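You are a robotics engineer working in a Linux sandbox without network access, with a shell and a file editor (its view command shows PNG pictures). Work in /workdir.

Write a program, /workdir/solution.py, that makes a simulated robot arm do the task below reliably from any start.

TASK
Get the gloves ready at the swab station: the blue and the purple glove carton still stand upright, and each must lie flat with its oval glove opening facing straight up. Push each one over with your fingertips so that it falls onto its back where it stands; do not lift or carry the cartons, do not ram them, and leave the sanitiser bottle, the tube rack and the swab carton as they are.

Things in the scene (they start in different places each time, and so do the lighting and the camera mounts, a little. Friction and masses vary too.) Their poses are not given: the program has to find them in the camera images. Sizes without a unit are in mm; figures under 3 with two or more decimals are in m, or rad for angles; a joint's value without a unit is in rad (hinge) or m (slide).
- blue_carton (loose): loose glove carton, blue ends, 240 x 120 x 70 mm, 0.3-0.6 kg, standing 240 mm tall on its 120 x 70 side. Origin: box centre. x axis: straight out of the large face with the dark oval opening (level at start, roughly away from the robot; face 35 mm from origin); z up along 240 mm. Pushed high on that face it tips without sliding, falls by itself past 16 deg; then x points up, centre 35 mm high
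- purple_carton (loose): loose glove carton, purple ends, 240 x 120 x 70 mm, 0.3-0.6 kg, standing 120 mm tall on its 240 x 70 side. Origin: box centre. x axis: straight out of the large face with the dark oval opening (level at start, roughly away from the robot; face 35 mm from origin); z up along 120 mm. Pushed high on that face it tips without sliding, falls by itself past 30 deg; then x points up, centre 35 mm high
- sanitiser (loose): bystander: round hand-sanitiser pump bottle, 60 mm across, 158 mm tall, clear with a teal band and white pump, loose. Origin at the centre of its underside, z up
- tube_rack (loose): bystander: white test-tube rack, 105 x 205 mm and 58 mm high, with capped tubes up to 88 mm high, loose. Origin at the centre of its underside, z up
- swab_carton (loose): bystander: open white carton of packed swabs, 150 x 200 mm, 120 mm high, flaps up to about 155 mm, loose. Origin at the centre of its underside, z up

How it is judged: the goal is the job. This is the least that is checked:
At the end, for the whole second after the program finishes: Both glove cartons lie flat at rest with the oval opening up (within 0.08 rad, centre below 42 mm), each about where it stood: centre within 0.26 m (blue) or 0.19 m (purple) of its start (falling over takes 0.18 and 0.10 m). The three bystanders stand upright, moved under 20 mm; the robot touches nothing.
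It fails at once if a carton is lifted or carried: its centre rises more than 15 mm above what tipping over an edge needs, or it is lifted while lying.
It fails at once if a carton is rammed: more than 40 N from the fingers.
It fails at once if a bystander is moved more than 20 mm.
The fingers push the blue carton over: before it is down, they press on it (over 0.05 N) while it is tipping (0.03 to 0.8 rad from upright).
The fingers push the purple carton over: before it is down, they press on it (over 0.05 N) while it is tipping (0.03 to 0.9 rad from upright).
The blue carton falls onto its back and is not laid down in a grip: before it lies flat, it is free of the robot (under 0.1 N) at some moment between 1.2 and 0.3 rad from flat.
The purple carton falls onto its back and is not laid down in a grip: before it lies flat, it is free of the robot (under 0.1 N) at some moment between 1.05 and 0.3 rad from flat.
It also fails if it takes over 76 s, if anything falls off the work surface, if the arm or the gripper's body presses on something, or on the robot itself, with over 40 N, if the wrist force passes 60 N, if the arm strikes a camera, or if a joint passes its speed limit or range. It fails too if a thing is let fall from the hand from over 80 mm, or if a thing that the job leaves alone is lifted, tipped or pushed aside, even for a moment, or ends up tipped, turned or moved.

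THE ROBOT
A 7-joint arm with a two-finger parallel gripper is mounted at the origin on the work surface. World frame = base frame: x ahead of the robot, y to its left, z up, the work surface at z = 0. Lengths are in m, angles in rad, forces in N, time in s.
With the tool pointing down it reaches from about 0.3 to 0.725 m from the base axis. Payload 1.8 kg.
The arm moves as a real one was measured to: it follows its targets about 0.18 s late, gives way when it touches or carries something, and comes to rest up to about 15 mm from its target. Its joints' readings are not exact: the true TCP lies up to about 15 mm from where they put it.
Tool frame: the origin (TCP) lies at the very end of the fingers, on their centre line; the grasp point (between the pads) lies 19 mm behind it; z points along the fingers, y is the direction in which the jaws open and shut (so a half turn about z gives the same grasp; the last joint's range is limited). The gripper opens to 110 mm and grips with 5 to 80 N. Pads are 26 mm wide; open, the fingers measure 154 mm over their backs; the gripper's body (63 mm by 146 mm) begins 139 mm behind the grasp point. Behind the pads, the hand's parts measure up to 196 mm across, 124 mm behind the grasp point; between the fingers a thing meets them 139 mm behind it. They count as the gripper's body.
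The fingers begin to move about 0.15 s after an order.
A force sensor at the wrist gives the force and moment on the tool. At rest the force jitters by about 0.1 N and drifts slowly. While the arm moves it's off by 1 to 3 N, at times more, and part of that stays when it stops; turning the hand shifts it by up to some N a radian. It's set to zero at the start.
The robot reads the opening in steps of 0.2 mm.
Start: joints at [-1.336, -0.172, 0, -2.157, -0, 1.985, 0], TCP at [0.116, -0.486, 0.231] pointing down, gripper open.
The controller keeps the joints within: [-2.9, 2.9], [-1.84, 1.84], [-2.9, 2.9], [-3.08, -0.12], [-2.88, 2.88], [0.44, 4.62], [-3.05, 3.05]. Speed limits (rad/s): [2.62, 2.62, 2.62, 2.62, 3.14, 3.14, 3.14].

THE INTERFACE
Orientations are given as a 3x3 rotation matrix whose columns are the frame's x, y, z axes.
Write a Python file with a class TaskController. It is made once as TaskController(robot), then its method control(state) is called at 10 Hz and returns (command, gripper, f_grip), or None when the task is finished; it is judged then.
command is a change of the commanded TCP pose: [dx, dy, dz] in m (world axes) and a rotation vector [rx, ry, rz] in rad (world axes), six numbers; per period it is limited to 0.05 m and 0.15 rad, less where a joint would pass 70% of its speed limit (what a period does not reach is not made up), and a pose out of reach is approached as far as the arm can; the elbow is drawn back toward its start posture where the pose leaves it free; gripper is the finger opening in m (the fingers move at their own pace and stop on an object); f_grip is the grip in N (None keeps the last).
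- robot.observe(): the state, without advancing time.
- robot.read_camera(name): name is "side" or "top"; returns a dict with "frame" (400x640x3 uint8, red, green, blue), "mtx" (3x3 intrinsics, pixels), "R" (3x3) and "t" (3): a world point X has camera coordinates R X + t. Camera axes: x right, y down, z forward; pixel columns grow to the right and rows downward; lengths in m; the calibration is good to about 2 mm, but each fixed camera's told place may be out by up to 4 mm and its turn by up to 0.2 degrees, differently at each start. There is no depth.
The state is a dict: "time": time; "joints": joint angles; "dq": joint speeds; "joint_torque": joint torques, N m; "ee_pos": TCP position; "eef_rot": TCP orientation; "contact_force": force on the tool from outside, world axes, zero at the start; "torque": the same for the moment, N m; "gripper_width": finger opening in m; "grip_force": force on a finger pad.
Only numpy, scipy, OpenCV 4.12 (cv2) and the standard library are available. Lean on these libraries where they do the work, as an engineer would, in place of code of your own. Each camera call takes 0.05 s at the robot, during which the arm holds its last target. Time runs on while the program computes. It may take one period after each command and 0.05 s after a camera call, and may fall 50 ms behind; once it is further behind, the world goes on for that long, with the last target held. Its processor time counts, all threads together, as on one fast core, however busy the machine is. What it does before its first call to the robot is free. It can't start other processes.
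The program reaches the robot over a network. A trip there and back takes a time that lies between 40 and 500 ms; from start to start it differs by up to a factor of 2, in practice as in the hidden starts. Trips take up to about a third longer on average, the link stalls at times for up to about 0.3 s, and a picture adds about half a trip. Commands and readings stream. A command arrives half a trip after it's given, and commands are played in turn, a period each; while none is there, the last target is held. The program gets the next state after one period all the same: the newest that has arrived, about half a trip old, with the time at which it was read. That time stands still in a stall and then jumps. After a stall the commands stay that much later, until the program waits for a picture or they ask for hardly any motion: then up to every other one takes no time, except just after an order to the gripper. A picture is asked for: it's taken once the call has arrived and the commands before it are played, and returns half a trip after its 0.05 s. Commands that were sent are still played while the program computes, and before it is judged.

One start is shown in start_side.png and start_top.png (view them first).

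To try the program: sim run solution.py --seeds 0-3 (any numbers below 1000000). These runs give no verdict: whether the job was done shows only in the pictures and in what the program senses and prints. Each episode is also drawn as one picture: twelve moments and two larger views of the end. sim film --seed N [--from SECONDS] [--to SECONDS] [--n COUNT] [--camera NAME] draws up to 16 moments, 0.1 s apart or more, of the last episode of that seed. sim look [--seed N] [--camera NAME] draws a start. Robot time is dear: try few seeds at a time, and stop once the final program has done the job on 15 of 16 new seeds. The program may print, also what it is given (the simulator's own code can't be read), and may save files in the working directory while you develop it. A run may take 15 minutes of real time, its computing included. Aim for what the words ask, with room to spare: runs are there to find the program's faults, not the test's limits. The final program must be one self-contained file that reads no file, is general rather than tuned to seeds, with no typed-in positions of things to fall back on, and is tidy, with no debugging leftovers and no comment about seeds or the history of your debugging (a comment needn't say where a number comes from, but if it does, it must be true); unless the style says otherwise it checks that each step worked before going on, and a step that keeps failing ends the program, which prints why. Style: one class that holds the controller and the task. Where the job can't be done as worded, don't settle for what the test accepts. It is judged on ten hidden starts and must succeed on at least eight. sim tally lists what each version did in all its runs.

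View /workdir/start_side.png

View /workdir/start_top.png

```bash
cd /workdir; ls -la; sim --help; sim run --help; sim look --help; sim film --help; nproc; python3 -c "import scipy,cv2,sys;print(scipy.__version__,sys.version)"; pip list 2>/dev/null
```

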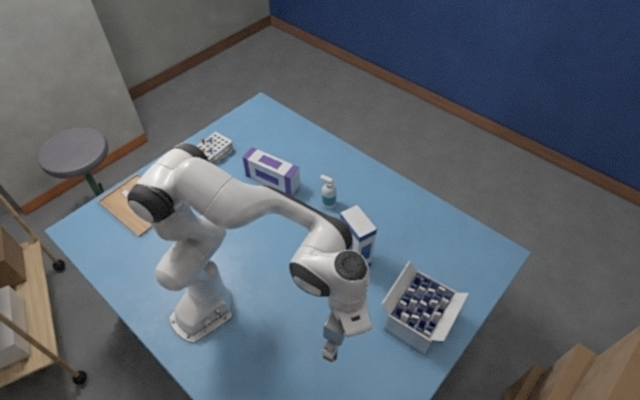

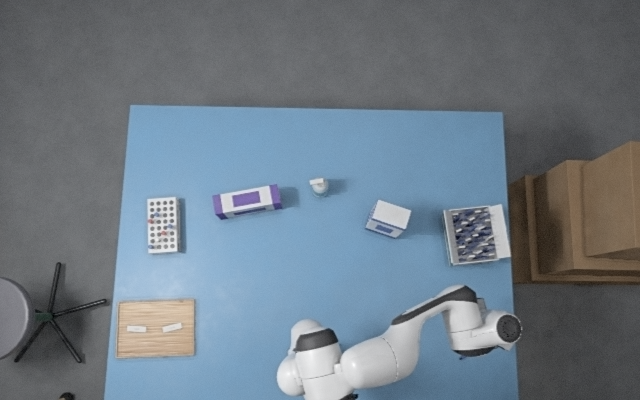

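```text
total 656
drwxr-xr-x  3 agent agent   4096 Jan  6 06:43 .
drwxr-xr-x 23 root  root    4096 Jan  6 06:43 ..
drwxr-xr-x  2 agent agent   4096 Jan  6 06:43 pics
-rw-r--r--  1 agent agent 332170 Jan  1  1970 start_side.png
-rw-r--r--  1 agent agent 320797 Jan  1  1970 start_top.png
usage: sim [-h] {run,look,film,tally} ...

positional arguments:
  {run,look,film,tally}

options:
  -h, --help            show this help message and exit
usage: sim run [-h] [--seeds SEEDS] [--film] program

positional arguments:
  program

options:
  -h, --help     show this help message and exit
  --seeds SEEDS
  --film
usage: sim look [-h] [--seed SEED] [--camera CAMERA]

options:
  -h, --help       show this help message and exit
  --seed SEED
  --camera CAMERA
usage: sim film [-h] [--seed SEED] [--from START] [--to STOP] [--n N]
                [--camera CAMERA]

options:
  -h, --help       show this help message and exit
  --seed SEED
  --from START
  --to STOP
  --n N
  --camera CAMERA
4
1.16.1 3.13.15 (main, Aug  5 2026, 12:25:43) [GCC 15.3.0]
```

```bash
cd /workdir; for s in 0 1 2 3 4 5; do sim look --seed $s; done; ls -la pics; sim tally
```

```text
picture: /workdir/pics/look_1.png
picture: /workdir/pics/look_2.png
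picture: /workdir/pics/look_3.png
picture: /workdir/pics/look_4.png
picture: /workdir/pics/look_5.png
picture: /workdir/pics/look_6.png
total 1904
drwxr-xr-x 2 agent agent   4096 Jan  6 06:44 .
drwxr-xr-x 3 agent agent   4096 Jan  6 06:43 ..
-rw-r--r-- 1 agent agent 324157 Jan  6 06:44 look_1.png
-rw-r--r-- 1 agent agent 326003 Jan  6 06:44 look_2.png
-rw-r--r-- 1 agent agent 322466 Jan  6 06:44 look_3.png
-rw-r--r-- 1 agent agent 313861 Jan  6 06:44 look_4.png
-rw-r--r-- 1 agent agent 323046 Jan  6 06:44 look_5.png
-rw-r--r-- 1 agent agent 320781 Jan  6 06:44 look_6.png
no runs yet
```

```bash
cd /workdir; python3 -c "
import cv2,numpy as np
im=[cv2.imread(f'pics/look_{i}.png') for i in range(1,7)]
print(im[0].shape)
cv2.imwrite('m.png',np.vstack([np.hstack(im[i:i+2]) for i in (0,2,4)]))
a=cv2.imread('start_top.png')[150:290,190:450];b=cv2.imread('start_side.png')[130:290,190:450]
cv2.imwrite('z.png',cv2.resize(np.vstack([a,b]),None,fx=4,fy=4,interpolation=cv2.INTER_CUBIC))"
```

View /workdir/m.png

View /workdir/z.png

```text
(400, 640, 3)
```

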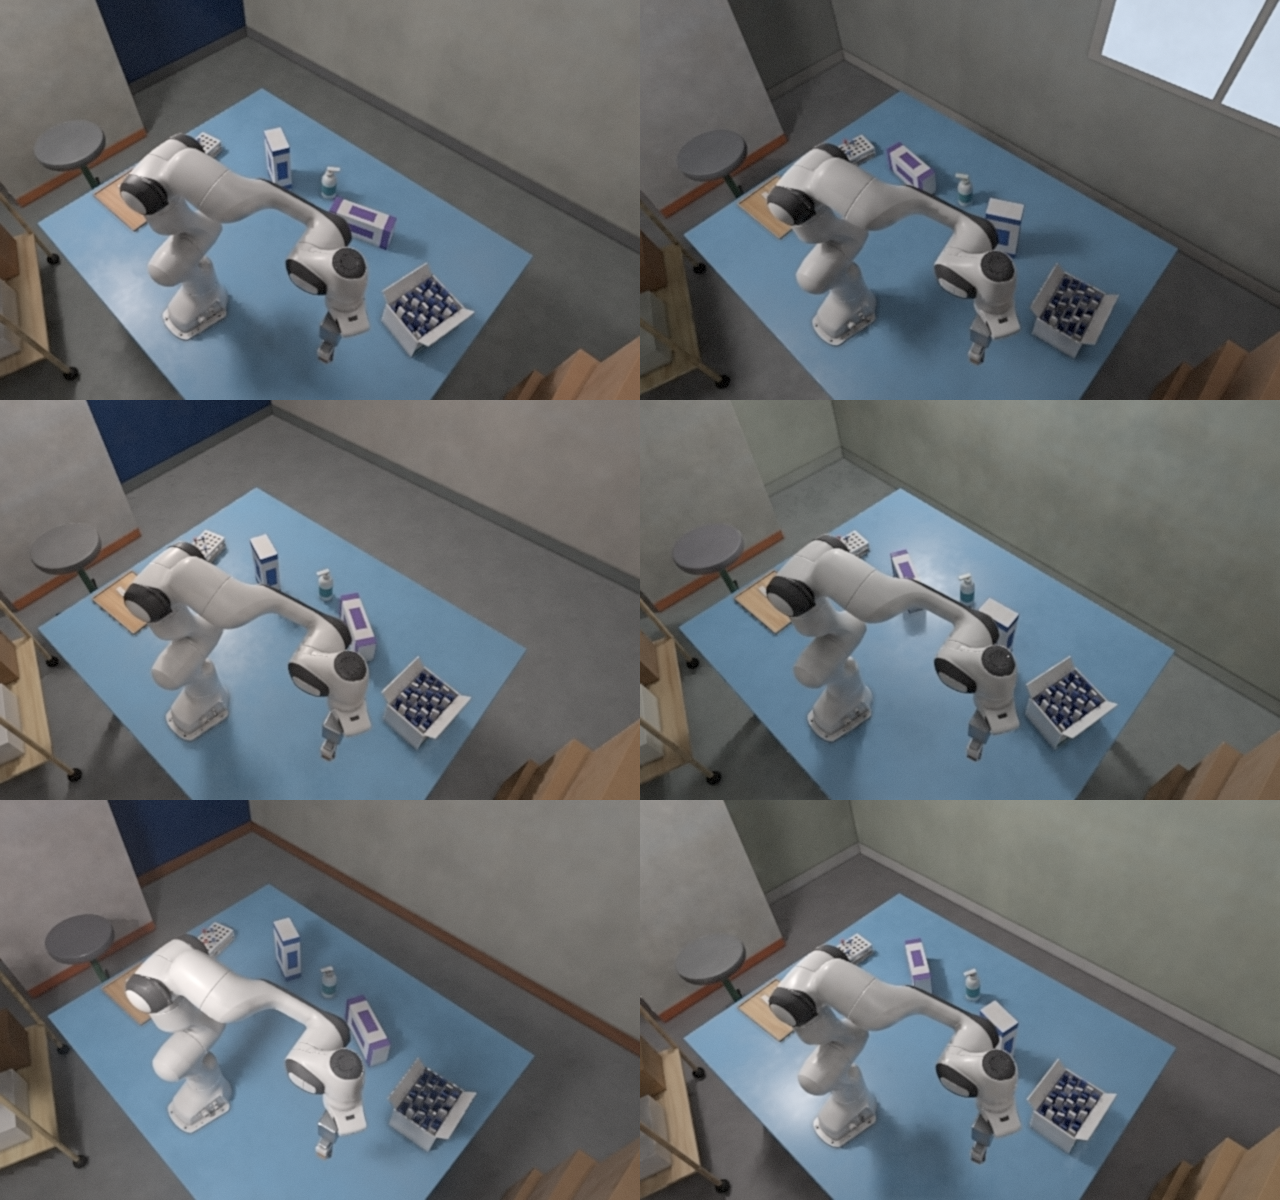

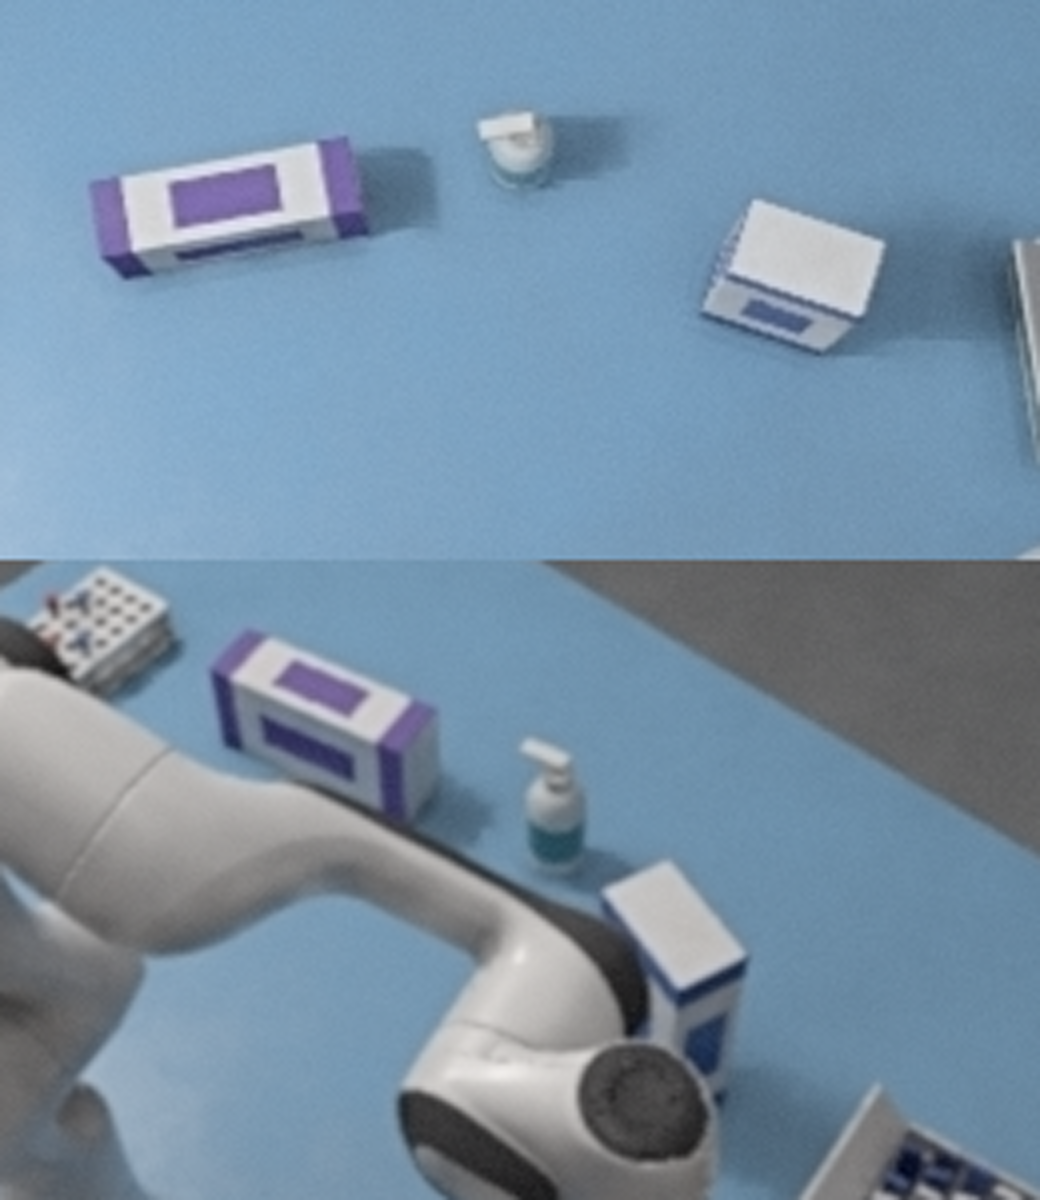

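```bash
cd /workdir; mkdir -p data; cat > cap.py <<'E'
import numpy as np, pickle, time, os
class TaskController:
    def __init__(s, robot): s.r=robot
    def control(s, st):
        d={n:s.r.read_camera(n) for n in ("top","side")}
        d['state']=st
        n=len(os.listdir('/workdir/data'))
        pickle.dump(d,open(f'/workdir/data/c{time.time_ns()}.pkl','wb'))
        print(st, s.r.observe()['time'])
        for n in ("top","side"): print(d[n]['mtx'],d[n]['R'],-d[n]['R'].T@d[n]['t'])
        return None
E
time sim run cap.py --seeds 0-5; ls data; for s in 6 7 8 9 10 11 12 13 14 15 16 17; do sim look --seed $s --camera top; done
```

```text
seed 0: ran (1.94 s)
  peaks (forces smoothed over 0.04 s; joint_speed as a share of its limit): {'wrist_N': 0.12, 'joint_speed': 0.0}
  printed:
    {'time': 0.0, 'joints': array([-1.33602117e+00, -1.72895925e-01,  8.59553941e-05, -2.15583897e+00,
           -1.45184910e-07,  1.98490635e+00,  3.99095136e-05]), 'dq': array([-0.00267196, -0.00113675, -0.00222048,  0.00033994,  0.00124198,
            0.00415329,  0.00031264]), 'joint_torque': array([-1.89592615e-02, -2.64625359e+01, -2.08320495e-01,  2.48834999e+01,
            7.61577974e-01,  2.57305106e+00,  1.66489174e-01]), 'ee_pos': array([ 0.11646422, -0.48674351,  0.2321251 ]), 'eef_rot': array([[ 2.32667486e-01, -9.72556243e-01,  4.42361483e-04],
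           [-9.72554362e-01, -2.32667906e-01, -1.91287007e-03],
           [ 1.96329705e-03,  1.48420796e-05, -9.99998073e-01]]), 'contact_force': array([0., 0., 0.]), 'torque': array([-0.00150088, -0.00097082, -0.00225756]), 'grip_force': 0.0, 'gripper_width': 0.110442} 0.5583
    [[516.54856224   0.         321.70963759]
     [  0.         516.54856224 207.4785129 ]
     [  0.           0.           1.        ]] [[-5.86496967e-03 -9.99982761e-01  2.82459122e-04]
     [-9.80756900e-01  5.69708584e-03 -1.95149806e-01]
     [ 1.95144832e-01 -1.42157143e-03 -9.80773406e-01]] [ 0.15961285 -0.01145386  1.96703693]
    [[440.10313689   0.         315.21549322]
     [  0.         440.10313689 197.32206788]
     [  0.           0.           1.        ]] [[ 0.67941891 -0.73372544  0.00607565]
     [-0.56286773 -0.52648337 -0.63717751]
     [ 0.47071208  0.42949067 -0.77069314]] [-0.26687209 -0.74375617  1.40418738]
seed 1: ran (1.86 s)
  peaks (forces smoothed over 0.04 s; joint_speed as a share of its limit): {'wrist_N': 0.12, 'joint_speed': 0.0}
  printed:
    {'time': 0.0, 'joints': array([-1.33599562e+00, -1.72872506e-01,  5.03180814e-05, -2.15586441e+00,
            7.07350385e-06,  1.98497394e+00, -1.05998183e-05]), 'dq': array([-0.00230031, -0.00019289,  0.00262844,  0.00253861,  0.00156101,
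            0.00222413,  0.00104077]), 'joint_torque': array([-1.70962562e-02, -2.64486733e+01, -2.01656272e-01,  2.49000017e+01,
            7.73926539e-01,  2.57837524e+00,  1.66272124e-01]), 'ee_pos': array([ 0.11646457, -0.48675404,  0.23210733]), 'eef_rot': array([[ 2.32704474e-01, -9.72547386e-01,  4.59093878e-04],
           [-9.72545474e-01, -2.32704927e-01, -1.92813217e-03],
           [ 1.98203331e-03,  2.19530905e-06, -9.99998036e-01]]), 'contact_force': array([0., 0., 0.]), 'torque': array([ 0.00222778, -0.00509706,  0.00150802]), 'grip_force': 0.0, 'gripper_width': 0.110442} 0.475
    [[516.54856224   0.         321.70963759]
     [  0.         516.54856224 207.4785129 ]
     [  0.           0.           1.        ]] [[-0.03315818 -0.99941838 -0.0079643 ]
     [-0.97935326  0.03408039 -0.19926296]
     [ 0.19941849  0.00119266 -0.97991369]] [ 1.44580383e-01 -1.63627993e-03  1.98968432e+00]
    [[440.10313689   0.         315.21549322]
     [  0.         440.10313689 197.32206788]
     [  0.           0.           1.        ]] [[ 0.65821106 -0.75264685 -0.01676077]
     [-0.59048796 -0.50233214 -0.63165369]
     [ 0.46699269  0.42565848 -0.77506947]] [-0.26736118 -0.72921936  1.41836538]
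seed 2: ran (2.13 s)
  peaks (forces smoothed over 0.04 s; joint_speed as a share of its limit): {'wrist_N': 0.12, 'joint_speed': 0.0}
  printed:
    {'time': 0.0, 'joints': array([-1.33596122e+00, -1.72871632e-01,  6.67533752e-05, -2.15584136e+00,
           -2.07286265e-05,  1.98499444e+00,  6.43038835e-06]), 'dq': array([ 0.00145388,  0.00082115,  0.00140746, -0.00151291,  0.00124727,
            0.00092733,  0.00025515]), 'joint_torque': array([-1.92093469e-02, -2.64613976e+01, -2.22374918e-01,  2.48833487e+01,
            7.65375762e-01,  2.57399189e+00,  1.51494657e-01]), 'ee_pos': array([ 0.11648518, -0.48676646,  0.23211963]), 'eef_rot': array([[ 2.32747976e-01, -9.72536984e-01,  4.41623289e-04],
           [-9.72534976e-01, -2.32748393e-01, -1.97619807e-03],
           [ 2.02471282e-03,  3.04620063e-05, -9.99997950e-01]]), 'contact_force': array([0., 0., 0.]), 'torque': array([ 0.00056106,  0.00292708, -0.0015942 ]), 'grip_force': 0.0, 'gripper_width': 0.110442} 0.7083
    [[516.54856224   0.         321.70963759]
     [  0.         516.54856224 207.4785129 ]
     [  0.           0.           1.        ]] [[ 0.01468918 -0.99972346  0.01836369]
     [-0.98015949 -0.01802752 -0.19738893]
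     [ 0.19766539 -0.01509986 -0.98015325]] [0.15425649 0.01627549 1.99275922]
    [[440.10313689   0.         315.21549322]
     [  0.         440.10313689 197.32206788]
     [  0.           0.           1.        ]] [[ 0.66180313 -0.74964169  0.0073454 ]
     [-0.5806437  -0.51875581 -0.62749128]
     [ 0.47420409  0.41101063 -0.77858894]] [-0.27164104 -0.72652021  1.43976829]
seed 3: ran (1.89 s)
  peaks (forces smoothed over 0.04 s; joint_speed as a share of its limit): {'wrist_N': 0.12, 'joint_speed': 0.0}
  printed:
    {'time': 0.0, 'joints': array([-1.33598601e+00, -1.72876230e-01,  4.12301999e-05, -2.15584426e+00,
            4.14664661e-05,  1.98496047e+00,  1.44882891e-05]), 'dq': array([ 1.27239160e-04,  1.32275278e-03, -6.17184912e-04, -9.21162893e-04,
            1.59511798e-05, -1.25143176e-03, -7.62884594e-05]), 'joint_torque': array([-5.13526644e-03, -2.64554778e+01, -2.15137444e-01,  2.48706887e+01,
            7.65015361e-01,  2.58203805e+00,  1.69165293e-01]), 'ee_pos': array([ 0.11647552, -0.48675582,  0.23211754]), 'eef_rot': array([[ 2.32667247e-01, -9.72556275e-01,  4.93658162e-04],
           [-9.72554360e-01, -2.32667768e-01, -1.93056407e-03],
           [ 1.99244055e-03, -3.09303698e-05, -9.99998015e-01]]), 'contact_force': array([0., 0., 0.]), 'torque': array([-0.00148269, -0.0020612 , -0.00315194]), 'grip_force': 0.0, 'gripper_width': 0.110442} 0.5083
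    [[516.54856224   0.         321.70963759]
     [  0.         516.54856224 207.4785129 ]
     [  0.           0.           1.        ]] [[ 0.02298418 -0.99973417 -0.00182193]
     [-0.98354283 -0.02228519 -0.17929549]
     [ 0.17920722  0.0059129  -0.98379358]] [ 1.67518932e-01 -6.47272931e-04  1.99409147e+00]
    [[440.10313689   0.         315.21549322]
     [  0.         440.10313689 197.32206788]
     [  0.           0.           1.        ]] [[ 0.66361171 -0.74802233  0.00906034]
     [-0.57337261 -0.51637483 -0.63608245]
     [ 0.48048241  0.41691681 -0.7715679 ]] [-0.28728099 -0.72181906  1.40393956]
seed 4: ran (2.13 s)
  peaks (forces smoothed over 0.04 s; joint_speed as a share of its limit): {'wrist_N': 0.12, 'joint_speed': 0.0}
  printed:
    {'time': 0.0, 'joints': array([-1.33598960e+00, -1.72871430e-01,  5.95373637e-05, -2.15582377e+00,
            1.24040554e-05,  1.98495873e+00, -4.09653191e-05]), 'dq': array([-8.65259903e-04, -1.21278863e-03, -1.28242098e-03,  9.39342632e-04,
            9.90703522e-04, -2.14140632e-04, -8.28780887e-05]), 'joint_torque': array([-1.42345376e-02, -2.64726166e+01, -2.20203262e-01,  2.48858909e+01,
            7.58709125e-01,  2.59224163e+00,  1.48136461e-01]), 'ee_pos': array([ 0.11647601, -0.48676357,  0.23212469]), 'eef_rot': array([[ 2.32746601e-01, -9.72537300e-01,  4.67994824e-04],
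           [-9.72535343e-01, -2.32747071e-01, -1.95104672e-03],
           [ 2.00639013e-03, -1.04201621e-06, -9.99997987e-01]]), 'contact_force': array([0., 0., 0.]), 'torque': array([ 0.00585446, -0.00420492,  0.00628702]), 'grip_force': 0.0, 'gripper_width': 0.110442} 0.7167
    [[516.54856224   0.         321.70963759]
     [  0.         516.54856224 207.4785129 ]
     [  0.           0.           1.        ]] [[ 0.06300882 -0.99800546  0.003871  ]
     [-0.97775831 -0.06250706 -0.20020378]
     [ 0.20004643  0.0088297  -0.97974663]] [ 0.14522631 -0.01444881  1.99394731]
    [[440.10313689   0.         315.21549322]
     [  0.         440.10313689 197.32206788]
     [  0.           0.           1.        ]] [[ 6.97496510e-01 -7.16588160e-01  1.65969172e-04]
     [-5.60338482e-01 -5.45554046e-01 -6.23210694e-01]
     [ 4.46675949e-01  4.34594285e-01 -7.82053965e-01]] [-0.25163557 -0.75567388  1.43285236]
seed 5: ran (2.36 s)
  peaks (forces smoothed over 0.04 s; joint_speed as a share of its limit): {'wrist_N': 0.12, 'joint_speed': 0.0}
  printed:
    {'time': 0.0, 'joints': array([-1.33598408e+00, -1.72898526e-01,  5.28927736e-05, -2.15588323e+00,
            1.72584429e-05,  1.98492662e+00, -4.87050534e-05]), 'dq': array([-0.00137702, -0.00233706,  0.00065723,  0.00030032,  0.00113622,
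           -0.00291048, -0.00155642]), 'joint_torque': array([-8.45251140e-03, -2.64759836e+01, -2.07498035e-01,  2.48643079e+01,
            7.56207599e-01,  2.57054915e+00,  1.72146262e-01]), 'ee_pos': array([ 0.11646909, -0.48673047,  0.23210725]), 'eef_rot': array([[ 2.32751252e-01, -9.72536192e-01,  4.58421752e-04],
           [-9.72534361e-01, -2.32751704e-01, -1.88704501e-03],
           [ 1.94191801e-03, -6.61881661e-06, -9.99998114e-01]]), 'contact_force': array([0., 0., 0.]), 'torque': array([-0.00049477,  0.00132434,  0.00212293]), 'grip_force': 0.0, 'gripper_width': 0.110442} 0.925
    [[516.54856224   0.         321.70963759]
     [  0.         516.54856224 207.4785129 ]
     [  0.           0.           1.        ]] [[-0.01466494 -0.99985506  0.00864917]
     [-0.98119402  0.01272513 -0.19260418]
     [ 0.1924662  -0.01131104 -0.98123841]] [0.1534952  0.01085956 1.98103254]
    [[440.10313689   0.         315.21549322]
     [  0.         440.10313689 197.32206788]
     [  0.           0.           1.        ]] [[ 0.65177135 -0.75821269 -0.01753927]
     [-0.58999377 -0.49236513 -0.63990932]
     [ 0.47655164  0.42742262 -0.76825024]] [-0.28323574 -0.7323343   1.42270069]
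6 run
c1799217925240774531.pkl
c1799217925310429550.pkl
c1799217925806559460.pkl
c1799217925916326223.pkl
c1799217929913643106.pkl
c1799217930860916684.pkl
picture: /workdir/pics/look_7.png
picture: /workdir/pics/look_8.png
picture: /workdir/pics/look_9.png
picture: /workdir/pics/look_10.png
picture: /workdir/pics/look_11.png
picture: /workdir/pics/look_12.png
picture: /workdir/pics/look_13.png
picture: /workdir/pics/look_14.png
picture: /workdir/pics/look_15.png
picture: /workdir/pics/look_16.png
picture: /workdir/pics/look_17.png
picture: /workdir/pics/look_18.png

real	0m14.010s
user	0m0.054s
sys	0m0.039s
```

```bash
cd /workdir; python3 -c "
import cv2,numpy as np,glob,pickle
im=[cv2.imread(f'pics/look_{i}.png') for i in range(7,19)]
im+=[pickle.load(open(f,'rb'))['top']['frame'][...,::-1] for f in sorted(glob.glob('data/*.pkl'))]
im=[cv2.resize(i[130:300,130:520],None,fx=1.6,fy=1.6,interpolation=cv2.INTER_CUBIC) for i in im]
cv2.imwrite('m.png',np.vstack([np.hstack(im[i:i+3]) for i in range(0,18,3)]))"; ls pics
```

View /workdir/m.png

```text
look_1.png
look_10.png
look_11.png
look_12.png
look_13.png
look_14.png
look_15.png
look_16.png
look_17.png
look_18.png
look_2.png
look_3.png
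look_4.png
look_5.png
look_6.png
look_7.png
look_8.png
look_9.png
```

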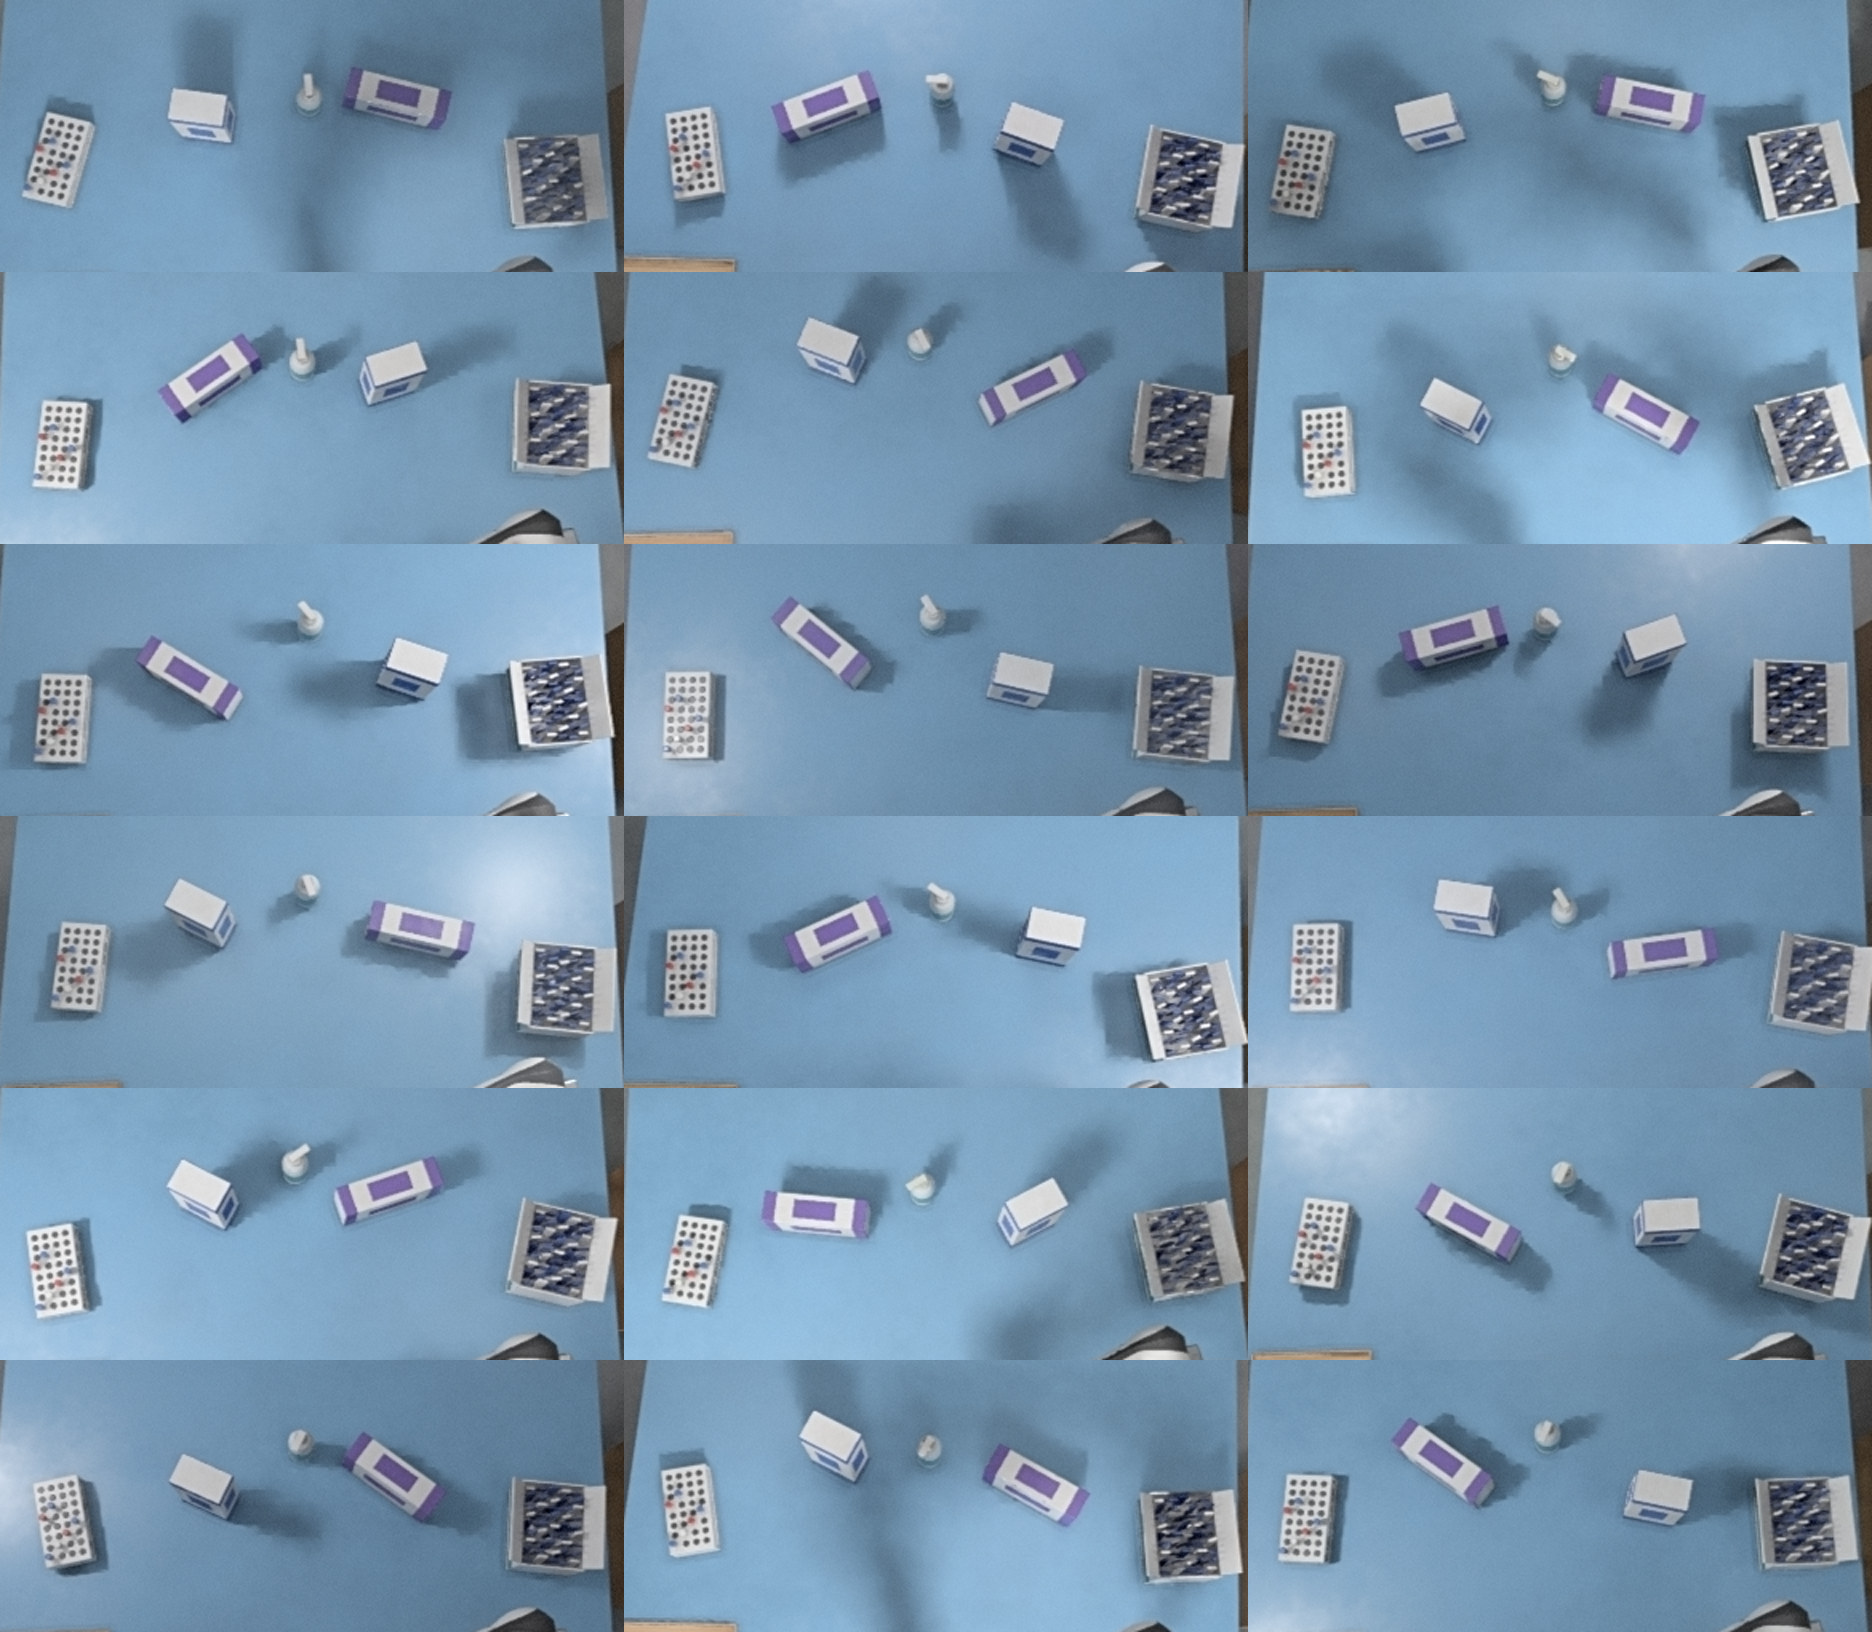

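```bash
cd /workdir; cat > feat.py <<'E'
import cv2,numpy as np,glob,pickle
D=[pickle.load(open(f,'rb')) for f in sorted(glob.glob('data/*.pkl'))]
im=[d['top']['frame'] for d in D[:3]]+[cv2.imread(f'pics/look_{i}.png')[...,::-1] for i in (7,15,16)]
rows=[]
for f in im:
    f=f[130:260,180:460]
    g=np.log(cv2.GaussianBlur(f.astype(np.float32),(0,0),.5)+5)
    a=g[...,0]-g[...,1]; b=g[...,2]-g[...,1]
    print(np.median(a),np.median(b),np.percentile(a,[1,10,90]),np.percentile(b,[1,10,90]))
    v=lambda x:cv2.applyColorMap(np.clip(128+x*220,0,255).astype(np.uint8),cv2.COLORMAP_JET)
    rows.append(np.hstack([f[...,::-1],v(a),v(b)]))
cv2.imwrite('m.png',cv2.resize(np.vstack(rows),None,fx=2,fy=2,interpolation=cv2.INTER_NEAREST))
E
python3 feat.py
```

View /workdir/m.png

```text
-0.25814676 0.165174 [-0.27854161 -0.26839881 -0.15304823] [0.00315279 0.15305176 0.17109261]
-0.25649405 0.15694141 [-0.27782733 -0.2701088  -0.12318745] [-0.00393061  0.14411783  0.16327963]
-0.25131583 0.16242099 [-0.28688969 -0.27688227 -0.10107398] [-0.00090753  0.09813271  0.17388592]
-0.26413584 0.17225456 [-0.28165299 -0.27467141 -0.12563891] [0.01321409 0.1563015  0.17931089]
-0.23721361 0.16785407 [-0.28068298 -0.25906515 -0.10666361] [0.00923425 0.12044029 0.18094153]
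-0.22080731 0.14832187 [-0.25980094 -0.24875541 -0.0869308 ] [0.00471877 0.0856883  0.15885401]
```

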